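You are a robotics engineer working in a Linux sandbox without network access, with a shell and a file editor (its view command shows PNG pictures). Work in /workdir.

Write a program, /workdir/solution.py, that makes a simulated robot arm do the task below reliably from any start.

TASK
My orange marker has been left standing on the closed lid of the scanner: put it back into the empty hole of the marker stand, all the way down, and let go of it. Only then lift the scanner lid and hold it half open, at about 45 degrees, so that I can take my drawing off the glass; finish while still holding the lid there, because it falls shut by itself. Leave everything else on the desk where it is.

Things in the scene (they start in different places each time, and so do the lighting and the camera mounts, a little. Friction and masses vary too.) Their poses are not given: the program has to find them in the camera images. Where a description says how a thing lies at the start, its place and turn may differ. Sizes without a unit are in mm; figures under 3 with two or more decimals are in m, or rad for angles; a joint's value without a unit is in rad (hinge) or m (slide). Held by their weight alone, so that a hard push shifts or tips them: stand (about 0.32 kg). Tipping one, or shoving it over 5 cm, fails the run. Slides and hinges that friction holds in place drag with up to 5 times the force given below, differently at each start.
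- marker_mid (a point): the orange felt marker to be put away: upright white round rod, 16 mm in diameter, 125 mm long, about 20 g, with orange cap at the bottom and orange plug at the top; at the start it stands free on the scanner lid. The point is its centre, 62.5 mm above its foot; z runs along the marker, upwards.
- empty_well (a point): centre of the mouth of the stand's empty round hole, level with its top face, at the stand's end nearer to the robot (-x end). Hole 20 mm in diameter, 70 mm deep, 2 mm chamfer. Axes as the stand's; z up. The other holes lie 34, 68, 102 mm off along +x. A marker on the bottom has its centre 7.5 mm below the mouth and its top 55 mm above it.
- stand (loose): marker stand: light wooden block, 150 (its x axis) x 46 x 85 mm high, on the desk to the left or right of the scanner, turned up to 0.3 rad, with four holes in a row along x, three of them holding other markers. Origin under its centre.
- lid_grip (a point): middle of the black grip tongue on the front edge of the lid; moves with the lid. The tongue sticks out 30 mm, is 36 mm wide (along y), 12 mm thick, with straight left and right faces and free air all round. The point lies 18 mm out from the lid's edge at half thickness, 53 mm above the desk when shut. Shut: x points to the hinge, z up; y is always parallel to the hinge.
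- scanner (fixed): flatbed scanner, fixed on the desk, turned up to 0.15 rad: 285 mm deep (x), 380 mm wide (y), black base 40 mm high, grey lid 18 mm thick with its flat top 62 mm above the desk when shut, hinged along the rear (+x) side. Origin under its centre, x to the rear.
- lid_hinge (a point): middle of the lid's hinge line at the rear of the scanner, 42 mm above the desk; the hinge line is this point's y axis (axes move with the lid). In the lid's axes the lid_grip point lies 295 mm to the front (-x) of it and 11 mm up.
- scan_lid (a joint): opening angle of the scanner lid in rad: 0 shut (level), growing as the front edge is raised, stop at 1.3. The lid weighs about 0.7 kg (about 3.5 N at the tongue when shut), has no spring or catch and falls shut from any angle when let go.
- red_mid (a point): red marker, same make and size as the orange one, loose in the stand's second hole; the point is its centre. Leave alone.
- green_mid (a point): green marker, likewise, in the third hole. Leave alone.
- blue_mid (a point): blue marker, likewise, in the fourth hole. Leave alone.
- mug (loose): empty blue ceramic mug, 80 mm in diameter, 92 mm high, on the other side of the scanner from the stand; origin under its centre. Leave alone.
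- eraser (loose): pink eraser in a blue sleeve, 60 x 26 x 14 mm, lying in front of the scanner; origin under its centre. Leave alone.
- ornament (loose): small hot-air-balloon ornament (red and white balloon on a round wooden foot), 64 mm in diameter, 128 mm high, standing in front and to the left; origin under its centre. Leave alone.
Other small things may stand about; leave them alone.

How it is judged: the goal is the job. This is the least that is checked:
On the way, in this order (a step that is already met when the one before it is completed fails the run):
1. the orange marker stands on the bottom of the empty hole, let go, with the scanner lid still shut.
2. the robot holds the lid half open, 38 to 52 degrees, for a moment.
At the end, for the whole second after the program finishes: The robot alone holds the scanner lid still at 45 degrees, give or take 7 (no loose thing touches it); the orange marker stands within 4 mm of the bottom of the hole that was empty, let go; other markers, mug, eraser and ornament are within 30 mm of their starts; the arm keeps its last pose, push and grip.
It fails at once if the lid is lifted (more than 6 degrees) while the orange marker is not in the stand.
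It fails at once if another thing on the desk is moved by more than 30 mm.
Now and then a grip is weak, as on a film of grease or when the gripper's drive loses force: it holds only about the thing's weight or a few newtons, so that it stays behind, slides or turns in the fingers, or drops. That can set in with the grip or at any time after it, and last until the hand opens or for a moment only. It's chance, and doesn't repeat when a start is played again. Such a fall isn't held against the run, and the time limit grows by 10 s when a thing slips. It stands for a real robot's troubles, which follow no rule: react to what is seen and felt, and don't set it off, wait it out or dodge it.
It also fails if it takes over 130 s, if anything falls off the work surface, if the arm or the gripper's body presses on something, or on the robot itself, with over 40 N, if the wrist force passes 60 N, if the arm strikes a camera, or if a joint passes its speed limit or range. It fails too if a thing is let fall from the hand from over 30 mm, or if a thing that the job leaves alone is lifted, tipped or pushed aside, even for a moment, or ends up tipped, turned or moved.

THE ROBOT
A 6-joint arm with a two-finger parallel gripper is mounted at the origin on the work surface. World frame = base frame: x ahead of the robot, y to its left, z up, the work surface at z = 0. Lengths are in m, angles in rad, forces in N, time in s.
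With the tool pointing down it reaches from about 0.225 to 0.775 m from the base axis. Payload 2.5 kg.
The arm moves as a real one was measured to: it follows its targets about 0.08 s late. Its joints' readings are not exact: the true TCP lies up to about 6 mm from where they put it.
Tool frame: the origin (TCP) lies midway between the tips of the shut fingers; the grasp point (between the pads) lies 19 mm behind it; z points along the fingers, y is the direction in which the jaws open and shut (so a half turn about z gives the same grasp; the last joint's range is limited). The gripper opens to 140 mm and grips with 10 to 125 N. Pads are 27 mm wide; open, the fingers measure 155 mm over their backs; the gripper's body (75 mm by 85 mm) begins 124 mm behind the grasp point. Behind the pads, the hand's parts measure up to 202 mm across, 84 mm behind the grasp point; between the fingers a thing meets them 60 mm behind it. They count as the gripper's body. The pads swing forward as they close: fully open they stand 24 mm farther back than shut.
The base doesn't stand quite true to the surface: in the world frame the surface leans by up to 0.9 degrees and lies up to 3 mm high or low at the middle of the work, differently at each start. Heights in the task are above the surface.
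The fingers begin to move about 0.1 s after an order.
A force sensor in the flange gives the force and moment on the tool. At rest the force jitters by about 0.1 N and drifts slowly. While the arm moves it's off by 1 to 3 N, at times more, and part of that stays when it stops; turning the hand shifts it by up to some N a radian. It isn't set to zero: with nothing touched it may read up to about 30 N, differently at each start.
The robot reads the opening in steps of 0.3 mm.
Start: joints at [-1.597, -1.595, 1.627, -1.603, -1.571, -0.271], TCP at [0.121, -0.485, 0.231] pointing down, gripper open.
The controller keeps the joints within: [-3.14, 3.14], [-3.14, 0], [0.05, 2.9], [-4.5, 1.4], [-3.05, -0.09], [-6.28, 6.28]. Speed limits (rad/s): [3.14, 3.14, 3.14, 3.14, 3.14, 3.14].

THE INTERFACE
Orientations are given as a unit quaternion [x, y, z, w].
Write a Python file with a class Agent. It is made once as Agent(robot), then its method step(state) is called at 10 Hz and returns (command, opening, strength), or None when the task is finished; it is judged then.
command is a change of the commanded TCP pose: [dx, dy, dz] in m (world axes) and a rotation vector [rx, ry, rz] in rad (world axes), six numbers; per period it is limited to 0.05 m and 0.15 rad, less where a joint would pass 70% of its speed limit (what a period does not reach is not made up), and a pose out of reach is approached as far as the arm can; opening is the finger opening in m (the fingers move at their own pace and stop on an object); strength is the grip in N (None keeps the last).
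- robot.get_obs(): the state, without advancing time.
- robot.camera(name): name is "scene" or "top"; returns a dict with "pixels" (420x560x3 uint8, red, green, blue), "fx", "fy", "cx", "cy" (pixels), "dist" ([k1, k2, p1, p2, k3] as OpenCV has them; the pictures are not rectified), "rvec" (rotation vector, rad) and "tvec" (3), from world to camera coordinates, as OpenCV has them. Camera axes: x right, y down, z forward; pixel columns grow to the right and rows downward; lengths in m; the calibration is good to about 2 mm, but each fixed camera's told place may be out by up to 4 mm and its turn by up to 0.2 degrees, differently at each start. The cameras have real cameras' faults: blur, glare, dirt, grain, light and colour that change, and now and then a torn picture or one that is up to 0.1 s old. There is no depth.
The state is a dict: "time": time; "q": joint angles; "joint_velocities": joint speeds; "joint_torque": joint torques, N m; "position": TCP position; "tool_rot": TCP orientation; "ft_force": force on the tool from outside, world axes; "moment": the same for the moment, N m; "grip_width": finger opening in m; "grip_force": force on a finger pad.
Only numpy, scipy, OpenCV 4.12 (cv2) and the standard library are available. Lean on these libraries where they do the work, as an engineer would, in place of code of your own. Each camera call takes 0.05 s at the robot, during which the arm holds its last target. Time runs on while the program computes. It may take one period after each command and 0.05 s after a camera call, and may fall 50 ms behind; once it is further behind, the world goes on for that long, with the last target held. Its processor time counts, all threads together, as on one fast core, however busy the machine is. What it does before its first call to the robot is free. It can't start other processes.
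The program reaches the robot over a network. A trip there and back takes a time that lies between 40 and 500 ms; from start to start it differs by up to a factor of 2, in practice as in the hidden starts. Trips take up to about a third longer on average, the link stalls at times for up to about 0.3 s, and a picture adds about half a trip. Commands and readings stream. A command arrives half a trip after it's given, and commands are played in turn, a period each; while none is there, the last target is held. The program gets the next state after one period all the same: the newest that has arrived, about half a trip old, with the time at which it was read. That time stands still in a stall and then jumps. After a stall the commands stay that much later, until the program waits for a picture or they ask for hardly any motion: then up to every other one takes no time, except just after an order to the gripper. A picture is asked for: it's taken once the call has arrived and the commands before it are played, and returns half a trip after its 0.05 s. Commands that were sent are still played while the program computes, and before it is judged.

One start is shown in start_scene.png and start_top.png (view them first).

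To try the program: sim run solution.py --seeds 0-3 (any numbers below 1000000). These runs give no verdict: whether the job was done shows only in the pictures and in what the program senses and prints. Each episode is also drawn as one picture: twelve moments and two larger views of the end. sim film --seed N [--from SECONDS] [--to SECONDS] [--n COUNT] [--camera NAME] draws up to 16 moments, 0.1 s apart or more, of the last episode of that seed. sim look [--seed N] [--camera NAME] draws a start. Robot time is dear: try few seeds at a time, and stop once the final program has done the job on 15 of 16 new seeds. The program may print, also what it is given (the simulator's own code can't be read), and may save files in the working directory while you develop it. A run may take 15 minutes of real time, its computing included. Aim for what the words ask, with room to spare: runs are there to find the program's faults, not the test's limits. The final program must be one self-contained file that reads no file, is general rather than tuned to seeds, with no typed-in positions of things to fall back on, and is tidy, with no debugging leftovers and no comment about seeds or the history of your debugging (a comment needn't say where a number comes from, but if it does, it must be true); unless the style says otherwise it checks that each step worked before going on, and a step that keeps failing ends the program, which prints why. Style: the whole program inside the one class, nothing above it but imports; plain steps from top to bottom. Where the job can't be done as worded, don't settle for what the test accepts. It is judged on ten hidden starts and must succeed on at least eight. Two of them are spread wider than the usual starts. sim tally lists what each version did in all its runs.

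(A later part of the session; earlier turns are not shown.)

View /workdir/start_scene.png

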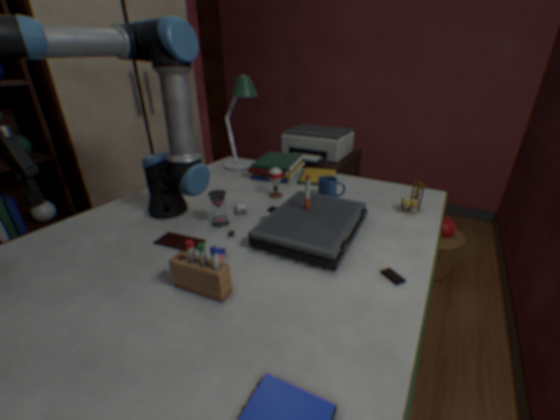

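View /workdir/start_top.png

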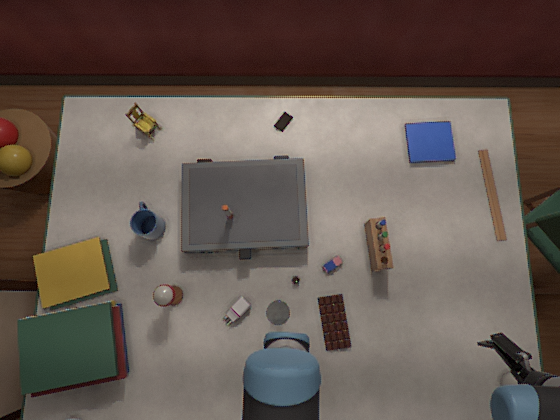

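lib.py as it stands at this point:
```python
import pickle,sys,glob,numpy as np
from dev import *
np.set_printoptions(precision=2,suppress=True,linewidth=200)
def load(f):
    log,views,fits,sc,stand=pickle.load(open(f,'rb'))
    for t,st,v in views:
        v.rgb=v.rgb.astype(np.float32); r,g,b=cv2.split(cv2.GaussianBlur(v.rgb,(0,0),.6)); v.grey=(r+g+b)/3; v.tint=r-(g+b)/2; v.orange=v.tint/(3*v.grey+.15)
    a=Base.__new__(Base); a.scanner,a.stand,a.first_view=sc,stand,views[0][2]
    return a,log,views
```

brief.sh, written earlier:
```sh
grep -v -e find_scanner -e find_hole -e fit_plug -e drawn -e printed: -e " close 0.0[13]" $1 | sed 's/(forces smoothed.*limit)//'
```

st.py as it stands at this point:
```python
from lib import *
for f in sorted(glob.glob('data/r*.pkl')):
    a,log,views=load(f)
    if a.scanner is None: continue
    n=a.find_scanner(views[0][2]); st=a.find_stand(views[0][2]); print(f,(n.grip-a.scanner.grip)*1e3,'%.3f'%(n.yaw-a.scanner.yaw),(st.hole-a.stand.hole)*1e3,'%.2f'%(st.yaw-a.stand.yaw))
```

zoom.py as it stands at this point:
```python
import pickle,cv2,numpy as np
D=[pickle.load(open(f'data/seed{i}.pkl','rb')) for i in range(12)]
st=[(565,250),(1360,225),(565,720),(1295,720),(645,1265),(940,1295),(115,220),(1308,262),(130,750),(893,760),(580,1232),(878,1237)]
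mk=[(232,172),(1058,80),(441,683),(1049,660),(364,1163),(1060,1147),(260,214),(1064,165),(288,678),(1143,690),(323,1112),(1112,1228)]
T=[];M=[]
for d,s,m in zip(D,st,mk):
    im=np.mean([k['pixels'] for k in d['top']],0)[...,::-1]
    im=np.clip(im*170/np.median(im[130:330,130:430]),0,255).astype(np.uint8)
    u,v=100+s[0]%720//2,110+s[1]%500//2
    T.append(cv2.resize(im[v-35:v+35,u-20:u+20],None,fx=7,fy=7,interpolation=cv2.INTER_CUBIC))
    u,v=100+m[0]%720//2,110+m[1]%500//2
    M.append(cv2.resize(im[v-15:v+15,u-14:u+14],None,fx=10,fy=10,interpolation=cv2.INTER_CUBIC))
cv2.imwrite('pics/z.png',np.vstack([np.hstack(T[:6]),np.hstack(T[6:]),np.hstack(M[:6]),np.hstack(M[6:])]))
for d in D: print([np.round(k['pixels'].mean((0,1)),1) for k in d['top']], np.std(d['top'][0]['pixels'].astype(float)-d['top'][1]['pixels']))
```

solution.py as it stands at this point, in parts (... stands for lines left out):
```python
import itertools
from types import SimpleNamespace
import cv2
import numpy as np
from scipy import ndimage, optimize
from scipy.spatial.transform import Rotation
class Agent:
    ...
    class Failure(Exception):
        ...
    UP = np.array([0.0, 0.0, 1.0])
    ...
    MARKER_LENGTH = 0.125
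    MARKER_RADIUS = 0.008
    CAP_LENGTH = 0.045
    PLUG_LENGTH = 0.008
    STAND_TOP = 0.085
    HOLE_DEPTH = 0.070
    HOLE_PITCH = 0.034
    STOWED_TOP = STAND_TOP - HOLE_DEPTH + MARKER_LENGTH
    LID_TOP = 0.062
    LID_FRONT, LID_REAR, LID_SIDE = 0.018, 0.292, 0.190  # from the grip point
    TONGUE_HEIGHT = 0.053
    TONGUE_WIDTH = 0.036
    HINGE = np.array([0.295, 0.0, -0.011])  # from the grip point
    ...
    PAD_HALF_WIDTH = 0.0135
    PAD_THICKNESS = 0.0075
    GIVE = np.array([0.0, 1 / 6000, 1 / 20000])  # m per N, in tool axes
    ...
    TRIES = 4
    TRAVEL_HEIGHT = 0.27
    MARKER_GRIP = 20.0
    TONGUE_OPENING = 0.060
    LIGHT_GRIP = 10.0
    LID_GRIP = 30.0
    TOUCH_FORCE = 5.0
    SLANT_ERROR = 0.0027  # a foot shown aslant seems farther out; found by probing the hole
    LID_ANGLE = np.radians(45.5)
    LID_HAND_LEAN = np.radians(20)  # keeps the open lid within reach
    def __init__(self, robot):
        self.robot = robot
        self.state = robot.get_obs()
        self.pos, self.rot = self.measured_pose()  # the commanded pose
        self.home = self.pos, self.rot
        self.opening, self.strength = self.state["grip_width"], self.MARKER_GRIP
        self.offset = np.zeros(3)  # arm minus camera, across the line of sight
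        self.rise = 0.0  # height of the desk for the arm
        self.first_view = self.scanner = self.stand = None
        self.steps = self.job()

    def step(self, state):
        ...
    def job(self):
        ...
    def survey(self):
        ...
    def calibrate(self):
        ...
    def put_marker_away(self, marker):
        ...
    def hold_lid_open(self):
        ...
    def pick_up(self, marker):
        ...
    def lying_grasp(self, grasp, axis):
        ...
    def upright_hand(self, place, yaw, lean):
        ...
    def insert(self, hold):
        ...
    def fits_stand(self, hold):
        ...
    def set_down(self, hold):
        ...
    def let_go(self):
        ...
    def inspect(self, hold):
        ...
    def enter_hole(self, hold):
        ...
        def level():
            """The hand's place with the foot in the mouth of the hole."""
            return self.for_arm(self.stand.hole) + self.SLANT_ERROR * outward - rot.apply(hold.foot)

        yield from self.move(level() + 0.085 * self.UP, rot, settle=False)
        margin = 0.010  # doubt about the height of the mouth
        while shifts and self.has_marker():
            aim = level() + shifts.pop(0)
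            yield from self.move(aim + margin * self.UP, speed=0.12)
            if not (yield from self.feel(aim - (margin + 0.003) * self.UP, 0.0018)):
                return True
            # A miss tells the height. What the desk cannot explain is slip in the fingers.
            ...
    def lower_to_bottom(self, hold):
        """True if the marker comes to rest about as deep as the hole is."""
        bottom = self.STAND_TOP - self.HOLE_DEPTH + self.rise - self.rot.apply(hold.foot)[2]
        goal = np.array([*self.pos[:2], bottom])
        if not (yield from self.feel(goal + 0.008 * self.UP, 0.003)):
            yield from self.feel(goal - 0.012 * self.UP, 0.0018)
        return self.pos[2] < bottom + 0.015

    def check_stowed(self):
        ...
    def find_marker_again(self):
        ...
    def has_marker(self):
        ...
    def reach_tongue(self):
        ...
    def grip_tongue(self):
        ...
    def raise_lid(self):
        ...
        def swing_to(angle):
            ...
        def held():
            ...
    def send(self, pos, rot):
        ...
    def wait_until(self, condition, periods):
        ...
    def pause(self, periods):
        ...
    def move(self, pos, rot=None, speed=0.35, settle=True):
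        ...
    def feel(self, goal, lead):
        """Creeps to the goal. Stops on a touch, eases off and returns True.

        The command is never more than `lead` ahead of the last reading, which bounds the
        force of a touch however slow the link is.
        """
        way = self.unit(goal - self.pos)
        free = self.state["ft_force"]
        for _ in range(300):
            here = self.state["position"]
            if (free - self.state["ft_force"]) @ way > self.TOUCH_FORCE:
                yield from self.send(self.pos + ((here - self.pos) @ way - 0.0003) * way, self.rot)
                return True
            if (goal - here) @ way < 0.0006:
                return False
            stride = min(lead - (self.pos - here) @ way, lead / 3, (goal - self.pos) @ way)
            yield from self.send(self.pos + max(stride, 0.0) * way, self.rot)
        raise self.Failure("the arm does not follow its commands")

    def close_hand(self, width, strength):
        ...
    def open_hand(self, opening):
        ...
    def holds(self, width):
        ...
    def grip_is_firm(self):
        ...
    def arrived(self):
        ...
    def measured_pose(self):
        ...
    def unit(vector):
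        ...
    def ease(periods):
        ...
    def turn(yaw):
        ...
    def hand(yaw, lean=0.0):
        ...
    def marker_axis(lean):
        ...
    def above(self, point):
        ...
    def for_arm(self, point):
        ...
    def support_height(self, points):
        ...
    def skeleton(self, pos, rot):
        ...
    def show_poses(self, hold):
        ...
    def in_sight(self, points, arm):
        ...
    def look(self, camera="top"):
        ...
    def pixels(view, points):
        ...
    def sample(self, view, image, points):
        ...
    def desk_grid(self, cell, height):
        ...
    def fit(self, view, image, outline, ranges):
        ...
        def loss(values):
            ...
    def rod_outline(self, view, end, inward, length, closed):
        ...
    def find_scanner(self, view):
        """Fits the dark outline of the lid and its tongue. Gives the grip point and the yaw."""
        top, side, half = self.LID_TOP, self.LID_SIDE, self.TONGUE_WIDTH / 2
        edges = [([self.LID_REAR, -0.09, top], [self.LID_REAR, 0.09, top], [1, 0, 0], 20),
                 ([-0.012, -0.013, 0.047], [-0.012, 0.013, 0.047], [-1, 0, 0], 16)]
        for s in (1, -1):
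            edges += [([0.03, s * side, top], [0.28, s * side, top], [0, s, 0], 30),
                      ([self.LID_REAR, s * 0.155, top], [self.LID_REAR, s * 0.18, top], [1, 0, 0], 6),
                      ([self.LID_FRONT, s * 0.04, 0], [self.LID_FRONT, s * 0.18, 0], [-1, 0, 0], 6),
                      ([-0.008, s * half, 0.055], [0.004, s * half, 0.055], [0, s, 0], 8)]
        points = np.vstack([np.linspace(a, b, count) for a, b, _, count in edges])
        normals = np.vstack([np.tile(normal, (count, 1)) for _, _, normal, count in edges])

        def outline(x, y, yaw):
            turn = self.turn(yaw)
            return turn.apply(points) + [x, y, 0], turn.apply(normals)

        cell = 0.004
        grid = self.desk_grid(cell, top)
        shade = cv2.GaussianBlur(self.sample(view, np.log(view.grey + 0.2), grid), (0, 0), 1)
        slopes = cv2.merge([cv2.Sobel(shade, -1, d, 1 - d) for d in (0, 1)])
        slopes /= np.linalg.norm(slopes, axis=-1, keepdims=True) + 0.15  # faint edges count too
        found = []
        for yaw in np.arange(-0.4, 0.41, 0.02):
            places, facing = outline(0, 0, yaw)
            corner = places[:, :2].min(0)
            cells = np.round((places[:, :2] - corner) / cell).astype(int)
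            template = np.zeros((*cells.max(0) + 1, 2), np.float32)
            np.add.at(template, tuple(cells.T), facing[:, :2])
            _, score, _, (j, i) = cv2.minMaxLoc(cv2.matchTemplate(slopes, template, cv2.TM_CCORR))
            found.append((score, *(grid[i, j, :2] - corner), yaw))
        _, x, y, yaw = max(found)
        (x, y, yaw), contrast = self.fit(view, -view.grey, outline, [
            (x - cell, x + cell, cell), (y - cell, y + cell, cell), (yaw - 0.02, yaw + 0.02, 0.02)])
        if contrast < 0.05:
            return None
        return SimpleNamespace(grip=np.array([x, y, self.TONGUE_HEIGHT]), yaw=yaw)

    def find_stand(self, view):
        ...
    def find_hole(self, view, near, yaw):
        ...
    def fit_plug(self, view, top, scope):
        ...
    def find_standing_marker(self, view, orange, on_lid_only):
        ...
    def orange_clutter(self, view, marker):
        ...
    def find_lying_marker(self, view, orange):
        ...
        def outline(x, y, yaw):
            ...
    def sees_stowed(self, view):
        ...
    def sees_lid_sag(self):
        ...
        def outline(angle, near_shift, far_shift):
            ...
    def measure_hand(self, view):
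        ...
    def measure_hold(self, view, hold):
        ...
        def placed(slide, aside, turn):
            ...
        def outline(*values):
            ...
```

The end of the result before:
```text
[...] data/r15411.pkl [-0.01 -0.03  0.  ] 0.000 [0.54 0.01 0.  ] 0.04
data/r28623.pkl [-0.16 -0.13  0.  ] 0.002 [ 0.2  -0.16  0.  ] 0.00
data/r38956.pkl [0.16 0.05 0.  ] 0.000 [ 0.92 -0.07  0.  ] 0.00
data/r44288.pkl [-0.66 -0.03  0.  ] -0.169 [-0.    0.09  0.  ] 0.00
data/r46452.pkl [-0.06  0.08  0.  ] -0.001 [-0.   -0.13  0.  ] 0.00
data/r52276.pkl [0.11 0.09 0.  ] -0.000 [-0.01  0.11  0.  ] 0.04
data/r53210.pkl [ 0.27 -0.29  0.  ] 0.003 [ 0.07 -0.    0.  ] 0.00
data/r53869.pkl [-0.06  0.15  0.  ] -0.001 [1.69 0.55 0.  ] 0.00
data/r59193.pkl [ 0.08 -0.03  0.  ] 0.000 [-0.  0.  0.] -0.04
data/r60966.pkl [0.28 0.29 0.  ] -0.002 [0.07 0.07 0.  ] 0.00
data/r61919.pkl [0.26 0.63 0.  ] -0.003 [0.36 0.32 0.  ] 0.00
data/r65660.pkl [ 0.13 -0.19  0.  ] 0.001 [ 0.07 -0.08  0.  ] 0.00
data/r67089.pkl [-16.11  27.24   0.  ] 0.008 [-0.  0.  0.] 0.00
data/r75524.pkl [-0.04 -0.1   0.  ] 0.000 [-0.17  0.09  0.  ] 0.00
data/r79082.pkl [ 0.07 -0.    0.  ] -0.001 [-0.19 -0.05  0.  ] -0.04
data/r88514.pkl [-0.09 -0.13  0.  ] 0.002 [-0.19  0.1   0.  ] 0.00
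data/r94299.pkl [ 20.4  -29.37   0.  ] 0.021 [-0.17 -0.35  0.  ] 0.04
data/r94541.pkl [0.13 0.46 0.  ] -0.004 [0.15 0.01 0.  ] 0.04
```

```bash
cd /workdir; python3 - <<'E'
s=open('solution.py').read()
def rep(b,a):
    global s
    assert s.count(a)==1,a
    s=s.replace(a,b)
rep('''        shade = self.sample(view, np.log(view.grey + 0.05), grid)
        slopes = cv2.merge([np.tanh(cv2.Sobel(shade, -1, d, 1 - d) / 2) for d in (0, 1)])
''','''        shade = cv2.GaussianBlur(self.sample(view, np.log(view.grey + 0.2), grid), (0, 0), 1)
        slopes = cv2.merge([cv2.Sobel(shade, -1, d, 1 - d) for d in (0, 1)])
        slopes /= np.linalg.norm(slopes, axis=-1, keepdims=True) + 0.15  # faint edges count too
''')
rep('''            edges += [([0.03, s * side, top], [0.28, s * side, top], [0, s, 0], 30),
''','''            edges += [([0.03, s * side, top], [0.28, s * side, top], [0, s, 0], 30),
                      ([self.LID_REAR, s * 0.155, top], [self.LID_REAR, s * 0.18, top], [1, 0, 0], 6),
                      ([self.LID_FRONT, s * 0.04, 0], [self.LID_FRONT, s * 0.18, 0], [-1, 0, 0], 6),
''')
open('solution.py','w').write(s)
E
python3 mkdev.py; cat > st.py <<'E'
from lib import *
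M=[]
for f in sorted(glob.glob('data/r*.pkl')):
    a,log,views=load(f)
    if a.scanner is None: continue
    v=views[0][2];g=np.moveaxis(np.mgrid[.34:-.04:-.0005,.23:-.23:-.0005,.062:.062:1j][...,0],0,-1)
    M.append(a.sample(v,v.rgb,g@a.turn(a.scanner.yaw).as_matrix().T+[*a.scanner.grip[:2],0]))
im=np.clip(np.mean(M,0)[...,::-1]*280,0,255).astype(np.uint8).copy()
for k in range(0,920,20): cv2.line(im,(k,0),(k,10+10*(k%100==60)),(0,0,255));cv2.line(im,(0,k),(10+10*(k%100==80),k),(0,0,255))
cv2.imwrite('pics/z.png',im)
E
python3 st.py
```

View /workdir/pics/z.png

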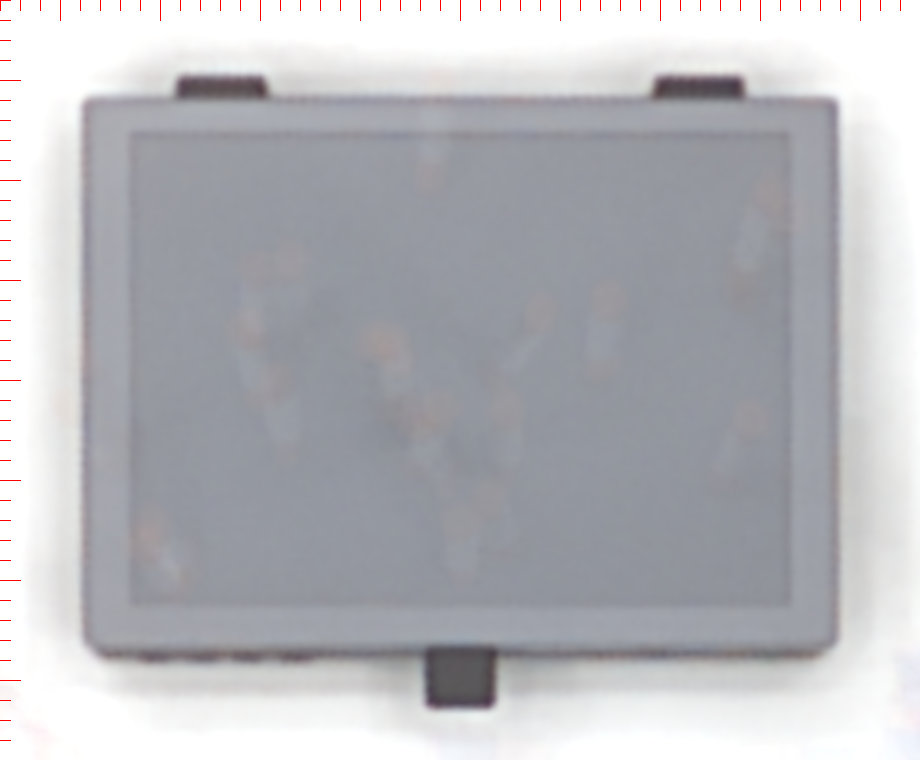

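```bash
cd /workdir; cat > mg.py <<'E'
from lib import *
d=pickle.load(open('data/seed0.pkl','rb')); rng=np.random.default_rng(0)
class R:
    def __init__(s,im,n=0): s.im=im;s.n=n
    def get_obs(s): return d['st']
    def camera(s,n): return dict(d['top'][0],pixels=np.clip(s.im+s.n*rng.normal(size=s.im.shape),0,255))
V=[];Y,X=np.mgrid[:420,:560]
for f in sorted(glob.glob('data/r*.pkl')):
    a,log,views=load(f)
    if a.scanner: V.append(('real',views[0][2],a.scanner))
for i in range(2,42):
    im=cv2.imread(f'looks/look_{i}.png')[...,::-1].astype(float); a=Base(R(im)); v=a.look(); sc=a.find_scanner(v); V.append(('real',v,sc))
    for o in ([0,0,0],[.25,.05,0]):
        u,vv=a.pixels(v,sc.grip+o); w=.65*np.exp(-((X-u)**2+(Y-vv)**2)/2/45**2)[...,None]
        V.append(('smudge',Base(R(im*(1-w)+w*np.median(im[130:330,130:430],axis=(0,1))*rng.uniform(.6,1.1),4)).look(),sc))
top=.062
def tmpl(k):
    E=[([.292,-.09,top],[.292,.09,top],[1,0,0],20),([-.012,-.013,.047],[-.012,.013,.047],[-1,0,0],16)]
    if k: E+=[([.018,-.013,.059],[.018,.013,.059],[1,0,0],k)]
    for s in(1,-1):
        E+=[([.03,s*.19,top],[.28,s*.19,top],[0,s,0],30),([-.008,s*.018,.055],[.004+.008*(k>0),s*.018,.055],[0,s,0],8+k//4)]
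        if k: E+=[([.292,s*.102,top],[.292,s*.138,top],[-1,0,0],k//2),([.302,s*.102,top],[.302,s*.138,top],[1,0,0],k//2)]
    return np.vstack([np.linspace(a,b,c) for a,b,_,c in E]),np.vstack([np.tile(n,(c,1)) for _,_,n,c in E])
for k,gain in ((0,.5),(16,.5),(16,1),(24,1),(24,2),(32,1)):
    P,N=tmpl(k);res={'real':[],'smudge':[]}
    for kind,v,sc in V:
        cell=.004;grid=a.desk_grid(cell,top);shade=a.sample(v,np.log(v.grey+.05),grid)
        sl=cv2.merge([np.tanh(cv2.Sobel(shade,-1,q,1-q)*gain) for q in (0,1)]);good=bad=-9
        for yaw in np.arange(-.4,.41,.02):
            t=a.turn(yaw);pl,fa=t.apply(P),t.apply(N);c=pl[:,:2].min(0);ce=np.round((pl[:,:2]-c)/cell).astype(int)
            T=np.zeros((*ce.max(0)+1,2),np.float32);np.add.at(T,tuple(ce.T),fa[:,:2]);m=cv2.matchTemplate(sl,T,cv2.TM_CCORR)
            dd=np.linalg.norm(grid[:m.shape[0],:m.shape[1],:2]-c-sc.grip[:2],axis=-1); ok=(dd<.009)&(abs(yaw-sc.yaw)<.045)
            if ok.any(): good=max(good,m[ok].max())
            bad=max(bad,m[~ok].max())
        res[kind].append(good/bad)
    print(k,gain,{n:np.sort(r)[:6] for n,r in res.items()})
E
python3 mg.py
```

```text
0 0.5 {'real': array([1.05, 1.07, 1.07, 1.09, 1.1 , 1.1 ], dtype=float32), 'smudge': array([0.94, 0.97, 0.97, 0.99, 0.99, 1.  ], dtype=float32)}
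16 0.5 {'real': array([1.  , 1.08, 1.11, 1.14, 1.17, 1.2 ], dtype=float32), 'smudge': array([0.91, 0.93, 0.99, 1.05, 1.05, 1.07], dtype=float32)}
16 1 {'real': array([0.98, 1.11, 1.11, 1.15, 1.15, 1.15], dtype=float32), 'smudge': array([0.96, 1.03, 1.06, 1.07, 1.08, 1.11], dtype=float32)}
24 1 {'real': array([0.93, 1.11, 1.13, 1.13, 1.19, 1.21], dtype=float32), 'smudge': array([0.9 , 1.02, 1.03, 1.03, 1.05, 1.1 ], dtype=float32)}
24 2 {'real': array([0.93, 1.08, 1.1 , 1.14, 1.14, 1.14], dtype=float32), 'smudge': array([0.91, 0.95, 1.07, 1.11, 1.11, 1.12], dtype=float32)}
32 1 {'real': array([0.94, 1.1 , 1.12, 1.15, 1.2 , 1.2 ], dtype=float32), 'smudge': array([0.91, 0.97, 1.01, 1.02, 1.04, 1.04], dtype=float32)}
```

```bash
cd /workdir; python3 - <<'E'
s=open('mg.py').read()
s=s.replace("((0,.5),(16,.5),(16,1),(24,1),(24,2),(32,1))","((16,1),)").replace("    P,N=tmpl(k);","    IM=[];P,N=tmpl(k);")
s=s.replace("            bad=max(bad,m[~ok].max())","            m[ok]=-9\n            if m.max()>bad: bad=m.max(); i,j=np.unravel_index(m.argmax(),m.shape); wp=pl+[*(grid[i,j,:2]-c),0]")
s=s.replace("        res[kind].append(good/bad)","""        res[kind].append(good/bad)
        if good/bad<(1.13 if kind=='real' else 1.04):
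            z=cv2.resize(np.clip(v.rgb[...,::-1]*200,0,255).astype(np.uint8),None,fx=2.5,fy=2.5)
            for pts,col in ((wp,(0,0,255)),(a.turn(sc.yaw).apply(P)+[*sc.grip[:2],0],(0,255,0))):
                for p in a.pixels(v,pts)*2.5+.75: cv2.circle(z,p.astype(int).tolist(),1,col,-1)
            IM.append(z[280:730,380:980]);print(kind,good/bad)""")
s+="IM+=[IM[0]*0]*(-len(IM)%3);cv2.imwrite('pics/z.png',np.vstack([np.hstack(IM[i:i+3]) for i in range(0,len(IM),3)]))\n"
open('mg2.py','w').write(s)
E
python3 mg2.py
```

View /workdir/pics/z.png

```text
real 1.108162
real 0.9833093
smudge 0.95581037
real 1.1096298
smudge 1.0326457
16 1 {'real': array([0.98, 1.11, 1.11, 1.15, 1.15, 1.15], dtype=float32), 'smudge': array([0.96, 1.03, 1.06, 1.07, 1.08, 1.11], dtype=float32)}
```

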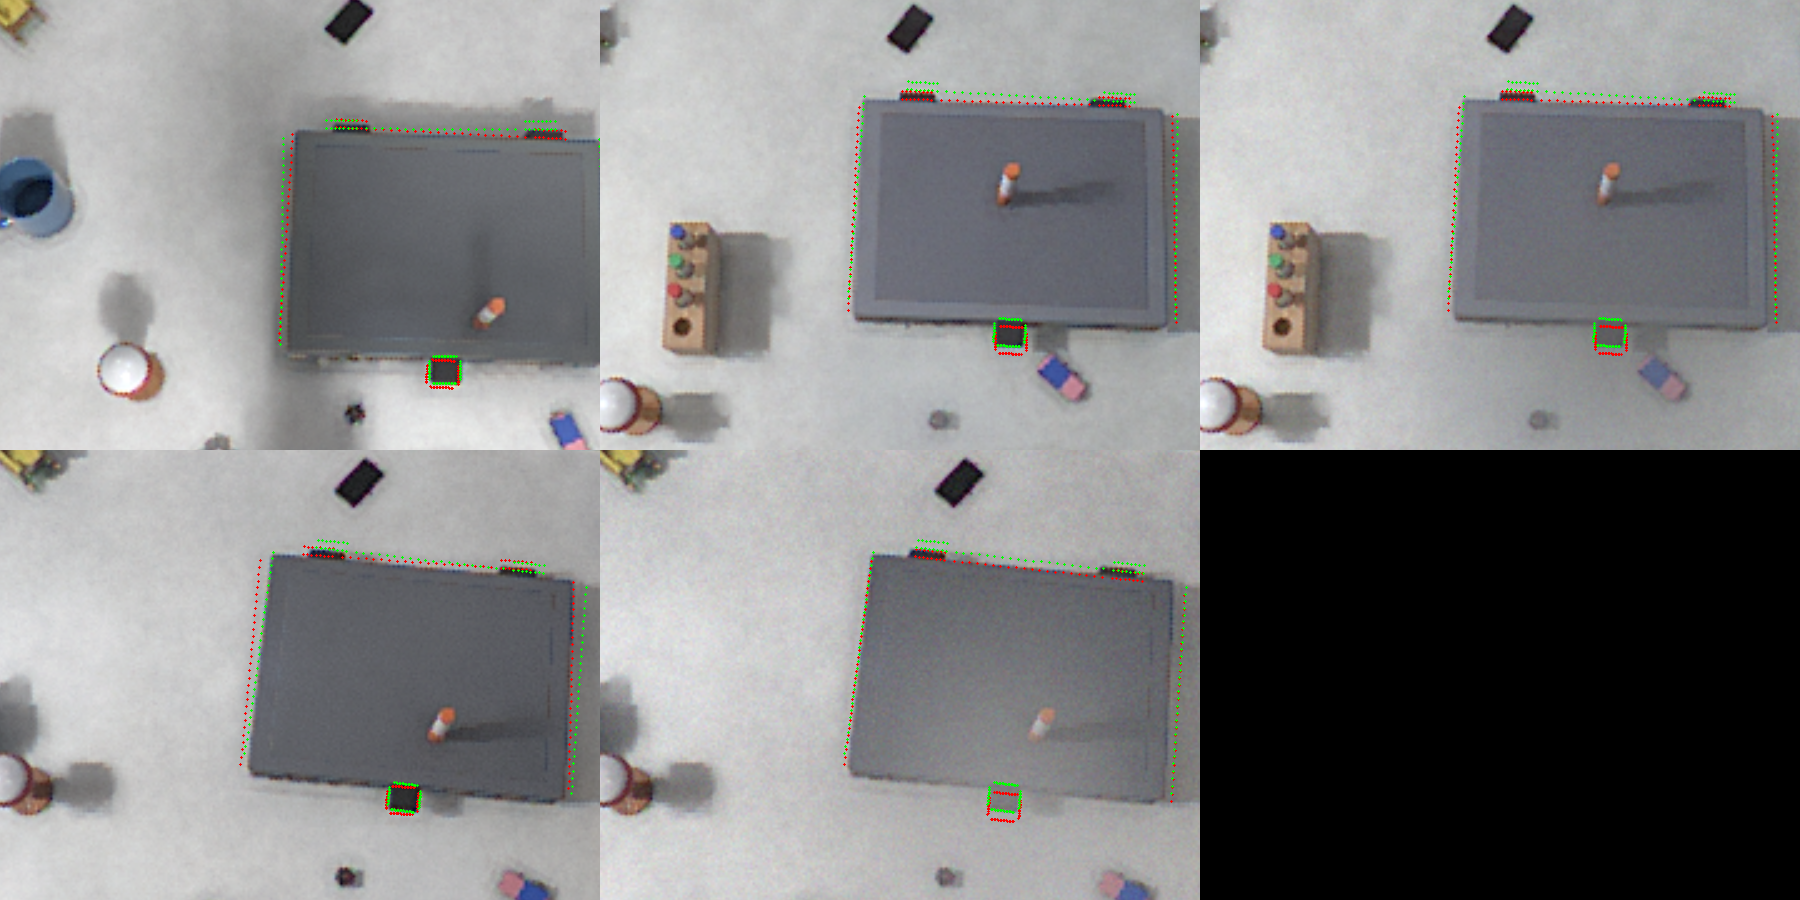

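```bash
cd /workdir; python3 - <<'E'
s=open('solution.py').read()
def rep(a,b):
    global s
    assert s.count(a)==1,a
    s=s.replace(a,b)
i,j=s.index('        """Fits the dark outline of the lid'),s.index("        points = np.vstack([np.linspace(a, b, count)")
s=s[:i]+'''        """Fits the outlines of the lid, its tongue and its hinges. Gives the grip point and yaw."""
        top, rear, side, half = self.LID_TOP, self.LID_REAR, self.LID_SIDE, self.TONGUE_WIDTH / 2
        # Each edge: its two ends, the direction from dark to light, and how many points it gets.
        edges = [([rear, -0.09, top], [rear, 0.09, top], [1, 0, 0], 20),
                 ([-0.012, -0.013, 0.047], [-0.012, 0.013, 0.047], [-1, 0, 0], 16),
                 ([self.LID_FRONT, -0.013, 0.059], [self.LID_FRONT, 0.013, 0.059], [1, 0, 0], 16)]
        for s in (1, -1):
            edges += [([0.03, s * side, top], [0.28, s * side, top], [0, s, 0], 30),
                      ([-0.008, s * half, 0.055], [0.012, s * half, 0.055], [0, s, 0], 12),
                      ([rear, s * 0.102, top], [rear, s * 0.138, top], [-1, 0, 0], 8),
                      ([rear + 0.01, s * 0.102, top], [rear + 0.01, s * 0.138, top], [1, 0, 0], 8)]
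'''+s[j:]
rep("np.tanh(cv2.Sobel(shade, -1, d, 1 - d) / 2)","np.tanh(cv2.Sobel(shade, -1, d, 1 - d))")
open('solution.py','w').write(s)
E
python3 mkdev.py; cat > st.py <<'E'
from lib import *
for f in sorted(glob.glob('data/r*.pkl')):
    a,log,views=load(f)
    if a.scanner is None: continue
    n=a.find_scanner(views[0][2]); print((n.grip-a.scanner.grip)[:2]*1e3,'%.3f'%(n.yaw-a.scanner.yaw),end=' ')
E
python3 st.py; echo; python3 off2.py | awk '/([0-9][0-9])\.[0-9]'"'"'|cannot/'
sed -i '/first=True/,$d' x_fault.py; python3 mkdev.py x_fault.py; (sim run dev.py --seeds 109; sim run dev.py --seeds 111) > run.log; sh brief.sh run.log
cat > x_fault2.py <<'E'
class Agent(Dev):
    n=0;k=0
    def fits_stand(s,h):
        s.n+=1; return s.n>1 and super().fits_stand(h)
    def send(s,p,r):
        if s.strength==30 and s.k==0 and .058<p[2]<.12: s.k=1; s.opening=.045; s.say('let the lid drop')
        yield from super().send(p,r)
E
python3 mkdev.py x_fault2.py; (sim run dev.py --seeds 123; sim run dev.py --seeds 112) > run.log; sh brief.sh run.log
```

```text
[ 0.2  -0.08] 0.001 [-0.16  0.01] -0.000 [-0.33  0.15] -0.002 [-0.35 -0.34] 0.003 [-0.56  0.11] -0.000 [-0.76 -0.16] 0.002 [-0.73 -0.18] 0.002 [0.37 0.38] -0.003 [-0.47 -0.28] 0.002 [-0.12 -0.22] 0.001 [ 0.08 -0.38] 0.003 [-0.55  0.39] -0.002 [ 0.06 -0.14] 0.000 [0.47 0.17] -0.001 [0.  0.6] -0.003 [-0.1  -0.05] 0.001 [ 0.31 -0.03] 0.000 [-0.48 -0.1 ] 0.001 [ 0.13 -0.  ] -0.001 [-0.71 -0.3 ] 0.001 [-0.78 -0.02] 0.001 [-0.39  0.12] -0.003 
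seed 109: ran (94.27 s, 1.31 s of it while the program computed)
  peaks : {'wrist_N': 15.81, 'joint_speed': 0.57}
      8.2 measure_hand [-6.7898  5.8438] 0.55
     15.2 toppled
     20.7 find_lying_marker [0.6236 0.1377 0.0913] 0.13
     22.5 find_lying_marker [0.6236 0.1378 0.0925] 0.13
     22.5 namespace(foot=array([0.5614, 0.132 , 0.07  ]), axis=array([0.9957, 0.0924, 0.    ]))
     37.5 feel pick_up True [0.6609 0.1483 0.0682] left 13.2 rise 0.0 dt 8.4
     45.1 measure_hand [-7.0816  5.9433] 0.49
     45.1 measure_hold [-3.2179 18.2523] 0.18
     45.1 measure_hold [-3.1457 -1.2444] 0.18
     55.2 feel enter_hole False [0.4478 0.416  0.1639] left 0.0 rise 0.0 dt 6.4
     63.4 feel lower_to_bottom False [0.4478 0.416  0.1149] left 0.0 rise 0.0 dt 8.2
     65.6 feel lower_to_bottom True [0.4478 0.416  0.1092] left 14.3 rise 0.0 dt 2.2
     72.1 stowed True [0.25, 0.11]
     81.5 feel reach_tongue False [0.4574 0.1384 0.0351] left 0.0 rise 0.0 dt 5.9
     83.7 tongue [ -0.6554  -0.7389 -17.5349] [ 1.3587  1.3396 -2.1384]
     92.7 sees_lid_sag [0.7558 0.0231 0.004 ] 0.20
     92.7 raised True [-3.7288  4.2686  0.4014]
    Done: the marker is in its hole and the lid is held half open.
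    file 53210
1 run
seed 111: ran (87.92 s, 1.25 s of it while the program computed)
  peaks : {'wrist_N': 27.45, 'joint_speed': 0.53}
      6.2 measure_hand [-1.5239  5.8662] 0.62
     13.7 toppled
     17.9 find_lying_marker [ 0.5536 -0.1035  2.0473] 0.14
     19.3 find_lying_marker [ 0.5536 -0.1036  2.0485] 0.13
     19.3 namespace(foot=array([ 0.5823, -0.1591,  0.07  ]), axis=array([-0.4597,  0.8881,  0.    ]))
     33.3 feel pick_up True [ 0.5403 -0.069   0.073 ] left 18.0 rise 0.0 dt 6.1
     42.8 measure_hand [-4.1121  5.4353] 0.57
     42.8 measure_hold [ 0.7174 49.7326] 0.21
     42.8 measure_hold [ 0.8359 -4.0449] 0.21
     51.5 feel enter_hole False [0.4609 0.2014 0.1678] left 0.0 rise 0.0 dt 5.4
     58.5 feel lower_to_bottom False [0.4609 0.2014 0.1188] left 0.0 rise 0.0 dt 7.0
     59.8 feel lower_to_bottom True [0.4609 0.2014 0.1157] left 16.9 rise 0.0 dt 1.3
     65.4 stowed True [0.28, 0.1]
     73.9 feel reach_tongue False [ 0.4367 -0.1538  0.0351] left 0.0 rise 0.0 dt 5.0
     77.7 tongue [ -0.5596  -4.1965 -17.1376] [-1.7921  1.6986  0.9127]
     86.4 sees_lid_sag [ 0.8059  0.0123 -0.0026] 0.31
     86.4 raised True [-4.194   3.222   0.3678]
    Done: the marker is in its hole and the lid is held half open.
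    file 46452
1 run
seed 123: ran (93.14 s, 1.57 s of it while the program computed)
  peaks : {'wrist_N': 16.96, 'joint_speed': 0.43}
      5.5 measure_hand [0.7283 5.2959] 0.55
     14.6 measure_hand [2.3476 4.0305] 0.67
     14.6 measure_hold [ -5.1428 -15.2456] 0.21
     14.6 measure_hold [-5.0627  1.1598] 0.21
    The marker has shifted in the fingers: setting it down for a new grip.
     21.2 feel set_down True [ 0.5997 -0.0349  0.1496] left 9.6 rise 5.1 dt 3.2
    The marker is not in its hole: looking for it.
     27.5 stowed False [0.06, 0.05]
     28.8 stowed False [0.06, 0.05]
     39.3 measure_hand [2.4196 3.8376] 0.68
     39.3 measure_hold [  1.8359 -30.3162] 0.22
     39.3 measure_hold [1.972  2.4871] 0.22
     47.4 feel enter_hole False [ 0.44   -0.3072  0.1651] left 0.0 rise 3.1 dt 5.1
     54.0 feel lower_to_bottom False [ 0.44   -0.3072  0.1161] left 0.0 rise 3.1 dt 6.6
     56.3 feel lower_to_bottom True [ 0.44   -0.3072  0.1075] left 11.4 rise 3.1 dt 2.3
     61.1 stowed True [0.16, 0.05]
     70.0 feel reach_tongue False [ 0.4516 -0.0209  0.0382] left 0.0 rise 3.1 dt 5.2
     71.1 tongue [ -0.4994   0.0467 -17.8542] [-11.6351  -0.8076  11.1246]
     72.1 let the lid drop
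     73.2 raised False [-0.4846  0.9452 -0.6942]
    The lid is not held well: taking it again.
     81.9 feel reach_tongue False [ 0.4516 -0.0209  0.0382] left 0.0 rise 3.1 dt 5.2
     83.0 tongue [ -0.4994   0.0467 -17.8542] [-10.3556  -2.1916  10.9008]
     91.6 sees_lid_sag [ 0.7753  0.0019 -0.0046] 0.17
     91.6 raised True [ 0.1634 -3.6702 -2.8732]
    Done: the marker is in its hole and the lid is held half open.
    file 85509
1 run
seed 112: ran (112.07 s, 1.6 s of it while the program computed)
  peaks : {'wrist_N': 17.89, 'joint_speed': 0.31}
      8.3 measure_hand [-2.3033 -1.9729] 0.63
     18.1 measure_hand [-2.6876 -2.7305] 0.62
     18.1 measure_hold [  0.5132 -50.6369] 0.18
     18.1 measure_hold [0.5928 3.8473] 0.17
    The marker has shifted in the fingers: setting it down for a new grip.
     25.6 feel set_down True [0.5728 0.0903 0.1501] left 10.1 rise -0.6 dt 4.0
    The marker is not in its hole: looking for it.
     32.9 stowed False [0.08, 0.08]
     34.7 stowed False [0.07, 0.08]
     47.0 measure_hand [-2.7034 -2.6887] 0.62
     47.0 measure_hold [ -2.0515 -47.1631] 0.18
     47.0 measure_hold [-2.2169  3.4946] 0.17
     56.7 feel enter_hole False [0.4054 0.3959 0.1594] left 0.0 rise 1.6 dt 6.8
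     65.4 feel lower_to_bottom False [0.4054 0.3959 0.1104] left 0.0 rise 1.6 dt 8.7
     69.3 feel lower_to_bottom True [0.4054 0.3959 0.099 ] left 8.6 rise 1.6 dt 3.9
     75.0 stowed True [0.23, 0.08]
     85.3 feel reach_tongue False [0.4273 0.1108 0.0368] left 0.0 rise 1.6 dt 6.5
     86.7 tongue [ -0.4966   0.0708 -17.8542] [-8.6605  4.7608  9.9846]
     87.8 let the lid drop
     89.0 raised False [ 0.0548 -0.2839 -1.0222]
    The lid is not held well: taking it again.
     99.1 feel reach_tongue False [0.4273 0.1108 0.0368] left 0.0 rise 1.6 dt 6.4
    101.3 tongue [ -0.4496   0.7513 -17.7184] [-6.2901  0.2886  6.7332]
    110.5 sees_lid_sag [ 0.7731  0.0024 -0.0096] 0.17
    110.5 raised True [-0.5341  2.0001 -5.2859]
    Done: the marker is in its hole and the lid is held half open.
    file 08376
1 run
```

```bash
cd /workdir; python3 - <<'E'
s=open('solution.py').read()
def rep(a,b):
    global s
    assert s.count(a)==1,a
    s=s.replace(a,b)
rep('''        free = self.state["ft_force"]
        for _ in range(300):
            here = self.state["position"]
''','''        free, width = self.state["ft_force"], self.state["grip_width"]
        for _ in range(300):
            here = self.state["position"]
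            if self.state["grip_width"] < width - 0.005:  # what was held is gone
                return False
''')
rep('''self.UP, 0.0018)):
                return True
            # A miss''','''self.UP, 0.0018)):
                return self.has_marker()
            # A miss''')
rep('''        if not (yield from self.feel(goal + 0.008 * self.UP, 0.003)):
''','''        if not (yield from self.feel(goal + 0.008 * self.UP, 0.003)) and self.has_marker():
''')
rep("        self.first_view = self.scanner = self.stand = None\n","        self.first_view = self.clutter = self.scanner = self.stand = None\n        self.free_force = self.hinge = None\n")
open('solution.py','w').write(s)
E
sed -n 1,420p solution.py; sim tally; awk 'length>110' solution.py
```

```text
import itertools
from types import SimpleNamespace

import cv2
import numpy as np
from scipy import ndimage, optimize
from scipy.spatial.transform import Rotation


class Agent:
    """Puts the orange marker into its stand, then holds the scanner lid half open.

    Things are located by the top camera. It and the arm disagree by more than the play
    of the marker in its hole, so the hand shows itself to the camera beside the stand,
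    and the difference is taken out. Heights are settled by touch.

    Whatever takes time is a generator that yields one command per period.
    """

    class Failure(Exception):
        """A step cannot be done."""

    UP = np.array([0.0, 0.0, 1.0])

    # The things.
    MARKER_LENGTH = 0.125
    MARKER_RADIUS = 0.008
    CAP_LENGTH = 0.045
    PLUG_LENGTH = 0.008
    STAND_TOP = 0.085
    HOLE_DEPTH = 0.070
    HOLE_PITCH = 0.034
    STOWED_TOP = STAND_TOP - HOLE_DEPTH + MARKER_LENGTH
    LID_TOP = 0.062
    LID_FRONT, LID_REAR, LID_SIDE = 0.018, 0.292, 0.190  # from the grip point
    TONGUE_HEIGHT = 0.053
    TONGUE_WIDTH = 0.036
    HINGE = np.array([0.295, 0.0, -0.011])  # from the grip point

    # The hand.
    PAD_HALF_WIDTH = 0.0135
    PAD_THICKNESS = 0.0075
    GIVE = np.array([0.0, 1 / 6000, 1 / 20000])  # m per N, in tool axes

    # How the job is done.
    TRIES = 4
    TRAVEL_HEIGHT = 0.27
    MARKER_GRIP = 20.0
    TONGUE_OPENING = 0.060
    LIGHT_GRIP = 10.0
    LID_GRIP = 30.0
    TOUCH_FORCE = 5.0
    SLANT_ERROR = 0.0027  # a foot shown aslant seems farther out; found by probing the hole
    LID_ANGLE = np.radians(45.5)
    LID_HAND_LEAN = np.radians(20)  # keeps the open lid within reach

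    def __init__(self, robot):
        self.robot = robot
        self.state = robot.get_obs()
        self.pos, self.rot = self.measured_pose()  # the commanded pose
        self.home = self.pos, self.rot
        self.opening, self.strength = self.state["grip_width"], self.MARKER_GRIP
        self.offset = np.zeros(3)  # arm minus camera, across the line of sight
        self.rise = 0.0  # height of the desk for the arm
        self.first_view = self.clutter = self.scanner = self.stand = None
        self.free_force = self.hinge = None
        self.steps = self.job()

    def step(self, state):
        self.state = state
        try:
            return next(self.steps, None)
        except self.Failure as why:
            print(f"Stopped at {state['time']:.1f} s: {why}.")
            return None

    # ------------------------------------------------------------------ the job

    def job(self):
        marker = self.survey()
        yield from self.calibrate()
        yield from self.put_marker_away(marker)
        yield from self.hold_lid_open()
        print("Done: the marker is in its hole and the lid is held half open.")

    def survey(self):
        """Finds the scanner, the stand and the marker, which is returned."""
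        for _ in range(self.TRIES):
            self.first_view = view = self.look()
            self.scanner = self.find_scanner(view)
            self.stand = self.find_stand(view)
            marker = self.scanner and self.find_standing_marker(view, view.tint, True)
            if self.stand and marker:
                self.clutter = self.orange_clutter(view, marker)
                return marker
        missing = "scanner" if not self.scanner else "marker" if self.stand else "stand"
        raise self.Failure(f"the {missing} cannot be found")

    def calibrate(self):
        """Shows the shut fingers to the camera to learn how the two disagree."""
        self.opening = 0.0
        for pose in self.show_poses(None):
            yield from self.move(*pose)
            if self.measure_hand(self.look()):
                return
        raise self.Failure("the camera cannot make out the fingers")

    def put_marker_away(self, marker):
        for _ in range(self.TRIES):
            hold = yield from self.pick_up(marker)
            if hold and (yield from self.insert(hold)) and (yield from self.check_stowed()):
                return
            print("The marker is not in its hole: looking for it.")
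            marker = yield from self.find_marker_again()
            if marker is None:
                return
        raise self.Failure("the marker keeps slipping out of the hand")

    def hold_lid_open(self):
        for _ in range(self.TRIES):
            if ((yield from self.reach_tongue()) and (yield from self.grip_tongue())
                    and (yield from self.raise_lid())):
                return
            print("The lid is not held well: taking it again.")
            yield from self.open_hand(self.TONGUE_OPENING)
        raise self.Failure("the lid cannot be held")

    # --------------------------------------------------------------- the marker

    def pick_up(self, marker):
        """Lifts the marker. Returns how it sits in the hand, or None if it does not.

        A hold is the marker's foot in tool axes and the lean of the hand that sets the
        marker upright.
        """
        foot = self.for_arm(marker.foot)
        standing = marker.axis[2] > 0.5
        self.opening = 0.060 if standing else 0.040
        if standing:
            lean, rot = 0.0, self.hand(self.stand.yaw)
            grasp = foot + 0.088 * self.UP
            yield from self.move(self.above(grasp), rot, settle=False)
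            yield from self.move(grasp, speed=0.15)
        else:
            grasp = foot + 0.095 * marker.axis
            lean, rot = self.lying_grasp(grasp, marker.axis)
            yield from self.move(self.above(grasp) * [0.8, 0.8, 1], self.hand(0.0), settle=False)
            yield from self.move(grasp + 0.12 * self.UP, rot)
            yield from self.move(grasp + 0.030 * self.UP, speed=0.12)
            touched = yield from self.feel(grasp - 0.015 * self.UP, 0.002)
            if not touched or self.pos[2] > grasp[2] + 0.012:
                raise self.Failure("the fingers cannot get down to the fallen marker")
            yield from self.move(self.pos + 0.002 * self.UP)
        hold = SimpleNamespace(foot=rot.inv().apply(foot - self.pos), lean=lean, stood=standing)

        opening = self.opening
        for _ in range(self.TRIES):
            yield from self.close_hand(2 * self.MARKER_RADIUS, self.MARKER_GRIP)
            if self.grip_is_firm() and self.has_marker():
                break
            missed = not self.has_marker()
            yield from self.open_hand(opening)
            if missed:
                break
            print("The grip on the marker is weak: taking it again.")
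        if standing:
            yield from self.move(self.above(self.pos), speed=0.15)
        else:
            yield from self.move(grasp + 0.12 * self.UP, speed=0.15, settle=False)
            yield from self.move(self.above(grasp) * [0.8, 0.8, 1], self.hand(0.0))
        return hold if self.has_marker() else None

    def lying_grasp(self, grasp, axis):
        """A hand turn, slanting over the plug end, from which a lying marker can be stood up."""
        for lean in np.radians([60, 45, 74]):
            rot = self.hand(np.arctan2(axis[1], axis[0]), lean - np.pi / 2)
            if all(self.skeleton(grasp + height * self.UP, rot) is not None for height in (0, 0.12)):
                return lean, rot
        raise self.Failure("the fallen marker lies where the hand cannot take it")

    def upright_hand(self, place, yaw, lean):
        """The hand turn nearest to this yaw that holds the marker upright over a place."""
        for extra in -np.sign(place[1]) * np.array([0.0, 0.3, 0.6, 0.9, 1.2]):
            rot = self.hand(yaw + extra, lean)
            if all(self.skeleton(place + height * self.UP, rot) is not None for height in (0.04, 0.19)):
                return rot
        raise self.Failure("the hand cannot hold the marker upright there")

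    def insert(self, hold):
        """True once the marker is let go on the bottom of the hole; False if it is elsewhere."""
        stuck = False
        for _ in range(self.TRIES):
            yield from self.inspect(hold)
            if self.has_marker() and (stuck or not self.fits_stand(hold)):
                print("The marker has shifted in the fingers: setting it down for a new grip.")
                yield from self.set_down(hold)
                return False
            if self.has_marker() and (yield from self.enter_hole(hold)):
                if (yield from self.lower_to_bottom(hold)):
                    yield from self.let_go()
                    return True
                stuck = True
            if not self.has_marker():
                yield from self.let_go()
                return False
            yield from self.move(self.above(self.pos), speed=0.15)
        raise self.Failure("the marker does not go into the hole")

    def fits_stand(self, hold):
        """True if, held like this, the marker goes all the way in with the fingers left clear."""
        free = -self.marker_axis(hold.lean) @ hold.foot - self.PAD_HALF_WIDTH * abs(np.sin(hold.lean))
        return free > self.HOLE_DEPTH + 0.002 and hold.lean > -0.15

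    def set_down(self, hold):
        """Stands the marker on the middle of the lid."""
        middle = self.scanner.grip + self.turn(self.scanner.yaw).apply(
            [0.15, 0, self.LID_TOP - self.TONGUE_HEIGHT])
        rot = self.upright_hand(middle, self.scanner.yaw, hold.lean)
        level = self.for_arm(middle) - rot.apply(hold.foot)
        yield from self.move(self.above(level), rot, settle=False)
        yield from self.move(level + 0.012 * self.UP, speed=0.15)
        yield from self.feel(level - 0.010 * self.UP, 0.0018)
        yield from self.let_go()

    def let_go(self):
        yield from self.open_hand(0.036)
        yield from self.move(self.above(self.pos), speed=0.15, settle=False)

    def inspect(self, hold):
        """Shows the held marker to the camera and corrects the hold by what is seen."""
        for pose in self.show_poses(hold):
            yield from self.move(*pose)
            view = self.look()
            if not self.has_marker():
                return
            if self.measure_hand(view) and self.measure_hold(view, hold):
                self.stand = self.find_hole(view, self.stand.hole, self.stand.yaw) or self.stand
                return
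        raise self.Failure("the camera cannot make out the marker in the hand")

    def enter_hole(self, hold):
        """Feels for the hole, around the place where it is seen. True once the foot is in."""
        rot = self.upright_hand(self.stand.hole, self.stand.yaw, hold.lean)
        outward = self.unit((self.stand.hole - self.first_view.eye) * [1, 1, 0])
        shifts = [np.zeros(3)] + [
            self.turn(np.radians(angle)).apply(radius * outward)
            for radius, angles in ((0.0035, (0, 120, 240, 180, 60, 300)), (0.006, (90, 270)))
            for angle in angles]

        def level():
            """The hand's place with the foot in the mouth of the hole."""
            return self.for_arm(self.stand.hole) + self.SLANT_ERROR * outward - rot.apply(hold.foot)

        yield from self.move(level() + 0.085 * self.UP, rot, settle=False)
        margin = 0.010  # doubt about the height of the mouth
        while shifts and self.has_marker():
            aim = level() + shifts.pop(0)
            yield from self.move(aim + margin * self.UP, speed=0.12)
            if not (yield from self.feel(aim - (margin + 0.003) * self.UP, 0.0018)):
                return self.has_marker()
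            # A miss tells the height. What the desk cannot explain is slip in the fingers.
            error = self.pos[2] - aim[2]
            explained = np.clip(error, -0.006, 0.006)
            self.rise += explained
            hold.foot = hold.foot - (error - explained) * self.marker_axis(hold.lean)
            margin = 0.003
            yield from self.move(self.pos + margin * self.UP, settle=False)
        return False

    def lower_to_bottom(self, hold):
        """True if the marker comes to rest about as deep as the hole is."""
        bottom = self.STAND_TOP - self.HOLE_DEPTH + self.rise - self.rot.apply(hold.foot)[2]
        goal = np.array([*self.pos[:2], bottom])
        if not (yield from self.feel(goal + 0.008 * self.UP, 0.003)) and self.has_marker():
            yield from self.feel(goal - 0.012 * self.UP, 0.0018)
        return self.pos[2] < bottom + 0.015

    def check_stowed(self):
        """True if the camera sees the marker's top where it belongs, with the hand away."""
        for pose in itertools.islice(self.show_poses(None), 2):
            yield from self.move(*pose)
            if self.sees_stowed(self.look()):
                return True
        return False

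    def find_marker_again(self):
        """Clears the view and finds the marker once it is at rest; None if that is in the hole."""
        yield from self.move(self.above(self.home[0]), self.home[1])
        last = None
        for _ in range(2 * self.TRIES):
            view = self.look()
            fresh = view.tint - self.clutter
            marker = self.find_lying_marker(view, fresh)
            if not marker and self.sees_stowed(view):
                return None
            marker = marker or self.find_standing_marker(view, fresh, False)
            if marker and last and np.linalg.norm(marker.foot - last.foot) < 0.003:
                return marker
            last = marker
        raise self.Failure("the marker has slipped and cannot be found at rest")

    def has_marker(self):
        return self.holds(2 * self.MARKER_RADIUS)

    # ------------------------------------------------------------------ the lid

    def reach_tongue(self):
        """Brings the open fingers either side of the tongue, clear of the lid's edge."""
        rot = self.hand(self.scanner.yaw, self.LID_HAND_LEAN)
        grasp = (self.for_arm(self.scanner.grip) + self.turn(self.scanner.yaw).apply([-0.007, 0, 0])
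                 + rot.apply([0, 0, 0.019]))
        self.opening = self.TONGUE_OPENING
        if np.linalg.norm(grasp - self.pos) > 0.03:
            yield from self.move(self.above(grasp), rot, settle=False)
            yield from self.move(grasp + 0.040 * self.UP, speed=0.2)
        else:
            yield from self.move(self.pos + 0.003 * self.UP, rot)
        if not (yield from self.feel(grasp, 0.0035)):
            return True
        # Something was in the way: measure again.
        yield from self.move(self.above(self.pos), speed=0.15)
        yield from self.calibrate()
        self.scanner = self.find_scanner(self.look()) or self.scanner
        return False

    def grip_tongue(self):
        """True once the tongue is held firmly by its sides."""
        # A light grip first: the hand gives way to its push, which centres it.
        self.free_force = self.state["ft_force"]
        yield from self.close_hand(self.TONGUE_WIDTH, self.LIGHT_GRIP)
        for _ in range(self.TRIES):
            push = self.rot.inv().apply(self.state["ft_force"] - self.free_force)
            if abs(push[1]) < 4 and abs(push[2]) < 10:
                break
            yield from self.move(self.pos + self.rot.apply(push * self.GIVE), settle=False)
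            yield from self.pause(7)
        self.strength = self.LID_GRIP
        yield from self.wait_until(self.grip_is_firm, 15)
        return self.holds(self.TONGUE_WIDTH) and self.grip_is_firm()

    def raise_lid(self):
        """Swings the hand about the hinge. True if the lid is up and has stayed firmly held."""
        axes = self.turn(self.scanner.yaw)
        self.hinge = self.for_arm(self.scanner.grip) + axes.apply(self.HINGE)
        lever, start = self.pos - self.hinge, self.rot

        def swing_to(angle):
            """One period on the arc, which gives way to pulls along the lid and the hinge."""
            turn = Rotation.from_rotvec(axes.apply([0, angle, 0]))
            force = self.state["ft_force"] - self.free_force
            if np.linalg.norm(force) > 45:
                raise self.Failure("the lid resists being moved")
            strain = (turn * axes).inv().apply(force) * [1, 1, 0]
            self.hinge += 1e-5 * (turn * axes).apply(strain - np.clip(strain, -3, 3))
            yield from self.send(self.hinge + turn.apply(lever), turn * start)

        def held():
            return self.holds(self.TONGUE_WIDTH) and self.grip_is_firm()

        for angle in self.LID_ANGLE * np.r_[self.ease(60), np.ones(15)]:
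            yield from swing_to(angle)
            if not held():
                break
        if held() and not self.sees_lid_sag() and held():
            return True

        # Not to be trusted: shut the lid gently, as long as it is still in the hand.
        ajar = min(angle, np.radians(5))
        for part in self.ease(int(50 * (angle - ajar)) + 1):
            if self.holds(self.TONGUE_WIDTH):
                yield from swing_to(angle + part * (ajar - angle))
        yield from self.pause(7)
        if self.holds(self.TONGUE_WIDTH):
            yield from self.feel(self.hinge + lever - 0.002 * self.UP, 0.002)
        return False

    # ------------------------------------------------------------------- moving

    def send(self, pos, rot):
        command = np.r_[pos - self.pos, (rot * self.rot.inv()).as_rotvec()]
        self.pos, self.rot = pos, rot
        yield command, self.opening, self.strength

    def wait_until(self, condition, periods):
        for _ in range(periods):
            yield from self.send(self.pos, self.rot)
            if condition():
                return True
        return False

    def pause(self, periods):
        for _ in range(periods):
            yield from self.send(self.pos, self.rot)

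    def move(self, pos, rot=None, speed=0.35, settle=True):
        """Moves on an arc about the base and, if asked to, makes sure that the arm got there."""
        rot = self.rot if rot is None else rot
        for _ in range(2):
            start, goal = (np.array([np.hypot(x, y), np.arctan2(y, x), z]) for x, y, z in (self.pos, pos))
            turned, spin = self.rot, (rot * self.rot.inv()).as_rotvec()
            seconds = 1.5 * max(np.linalg.norm(pos - self.pos) / speed, np.linalg.norm(spin) / 1.0)
            for part in self.ease(int(10 * seconds) + 2):
                radius, bearing, height = start + part * (goal - start)
                yield from self.send(self.turn(bearing).apply([radius, 0, height]),
                                     Rotation.from_rotvec(part * spin) * turned)
            if not settle or (yield from self.wait_until(self.arrived, 25)):
                return
            self.pos, self.rot = self.measured_pose()
        raise self.Failure(f"the arm cannot get to {np.round(pos, 3)}")

    def feel(self, goal, lead):
        """Creeps to the goal. Stops on a touch, eases off and returns True.

        The command is never more than `lead` ahead of the last reading, which bounds the
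        force of a touch however slow the link is.
        """
        way = self.unit(goal - self.pos)
        free, width = self.state["ft_force"], self.state["grip_width"]
        for _ in range(300):
            here = self.state["position"]
versions 1-3: 18 runs
version 4, dev.py: 2 runs, on seeds 0,6; peak wrist force 26 N, highest fall 0 mm, largest shift of a thing to be left alone 4 mm
version 5, dev.py: 3 runs, on seeds 1-3; peak wrist force 22 N, highest fall 0 mm, largest shift of a thing to be left alone 0 mm
version 6, dev.py: 8 runs, on seeds 1-5,9-11; peak wrist force 31 N, highest fall 0 mm, largest shift of a thing to be left alone 1 mm
version 7, dev.py: 5 runs, on seeds 2-4,6,11; peak wrist force 17 N, highest fall 0 mm, largest shift of a thing to be left alone 1 mm
version 8, dev.py: 1 runs, on seeds 6; peak wrist force 2 N, highest fall 0 mm, largest shift of a thing to be left alone 0 mm
version 9, dev.py: 2 runs, on seeds 6,8; peak wrist force 1 N, highest fall 0 mm, largest shift of a thing to be left alone 0 mm
version 10, dev.py: 2 runs, on seeds 2-3; peak wrist force 2 N, highest fall 0 mm, largest shift of a thing to be left alone 0 mm
version 11, dev.py: 8 runs, on seeds 100-107; peak wrist force 61 N, highest fall 0 mm, largest shift of a thing to be left alone 1 mm
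version 12, dev.py: 4 runs, on seeds 108-111; peak wrist force 31 N, highest fall 0 mm, largest shift of a thing to be left alone 1 mm
version 13, dev.py: 1 runs, on seeds 123; peak wrist force 0 N, highest fall 0 mm, largest shift of a thing to be left alone 0 mm
version 14, dev.py: 2 runs, on seeds 109,111; peak wrist force 27 N, highest fall 0 mm, largest shift of a thing to be left alone 0 mm
version 15, dev.py: 2 runs, on seeds 112,123; peak wrist force 18 N, highest fall 0 mm, largest shift of a thing to be left alone 0 mm
The program as it stands hasn't run.
            lambda: self.holds(width) and self.state["grip_force"] > 2 or self.state["grip_width"] < 0.003, 20)
        (a, b), contrast = self.fit(view, -view.grey, lambda a, b: (points + a * across + b * onward, normals),
            return self.rod_outline(view, pos - self.offset + axes @ foot, axes @ axis, self.CAP_LENGTH, False)
        (slide, aside), contrast = self.fit(view, view.orange, lambda slide, aside: outline(slide, aside, turn),
```

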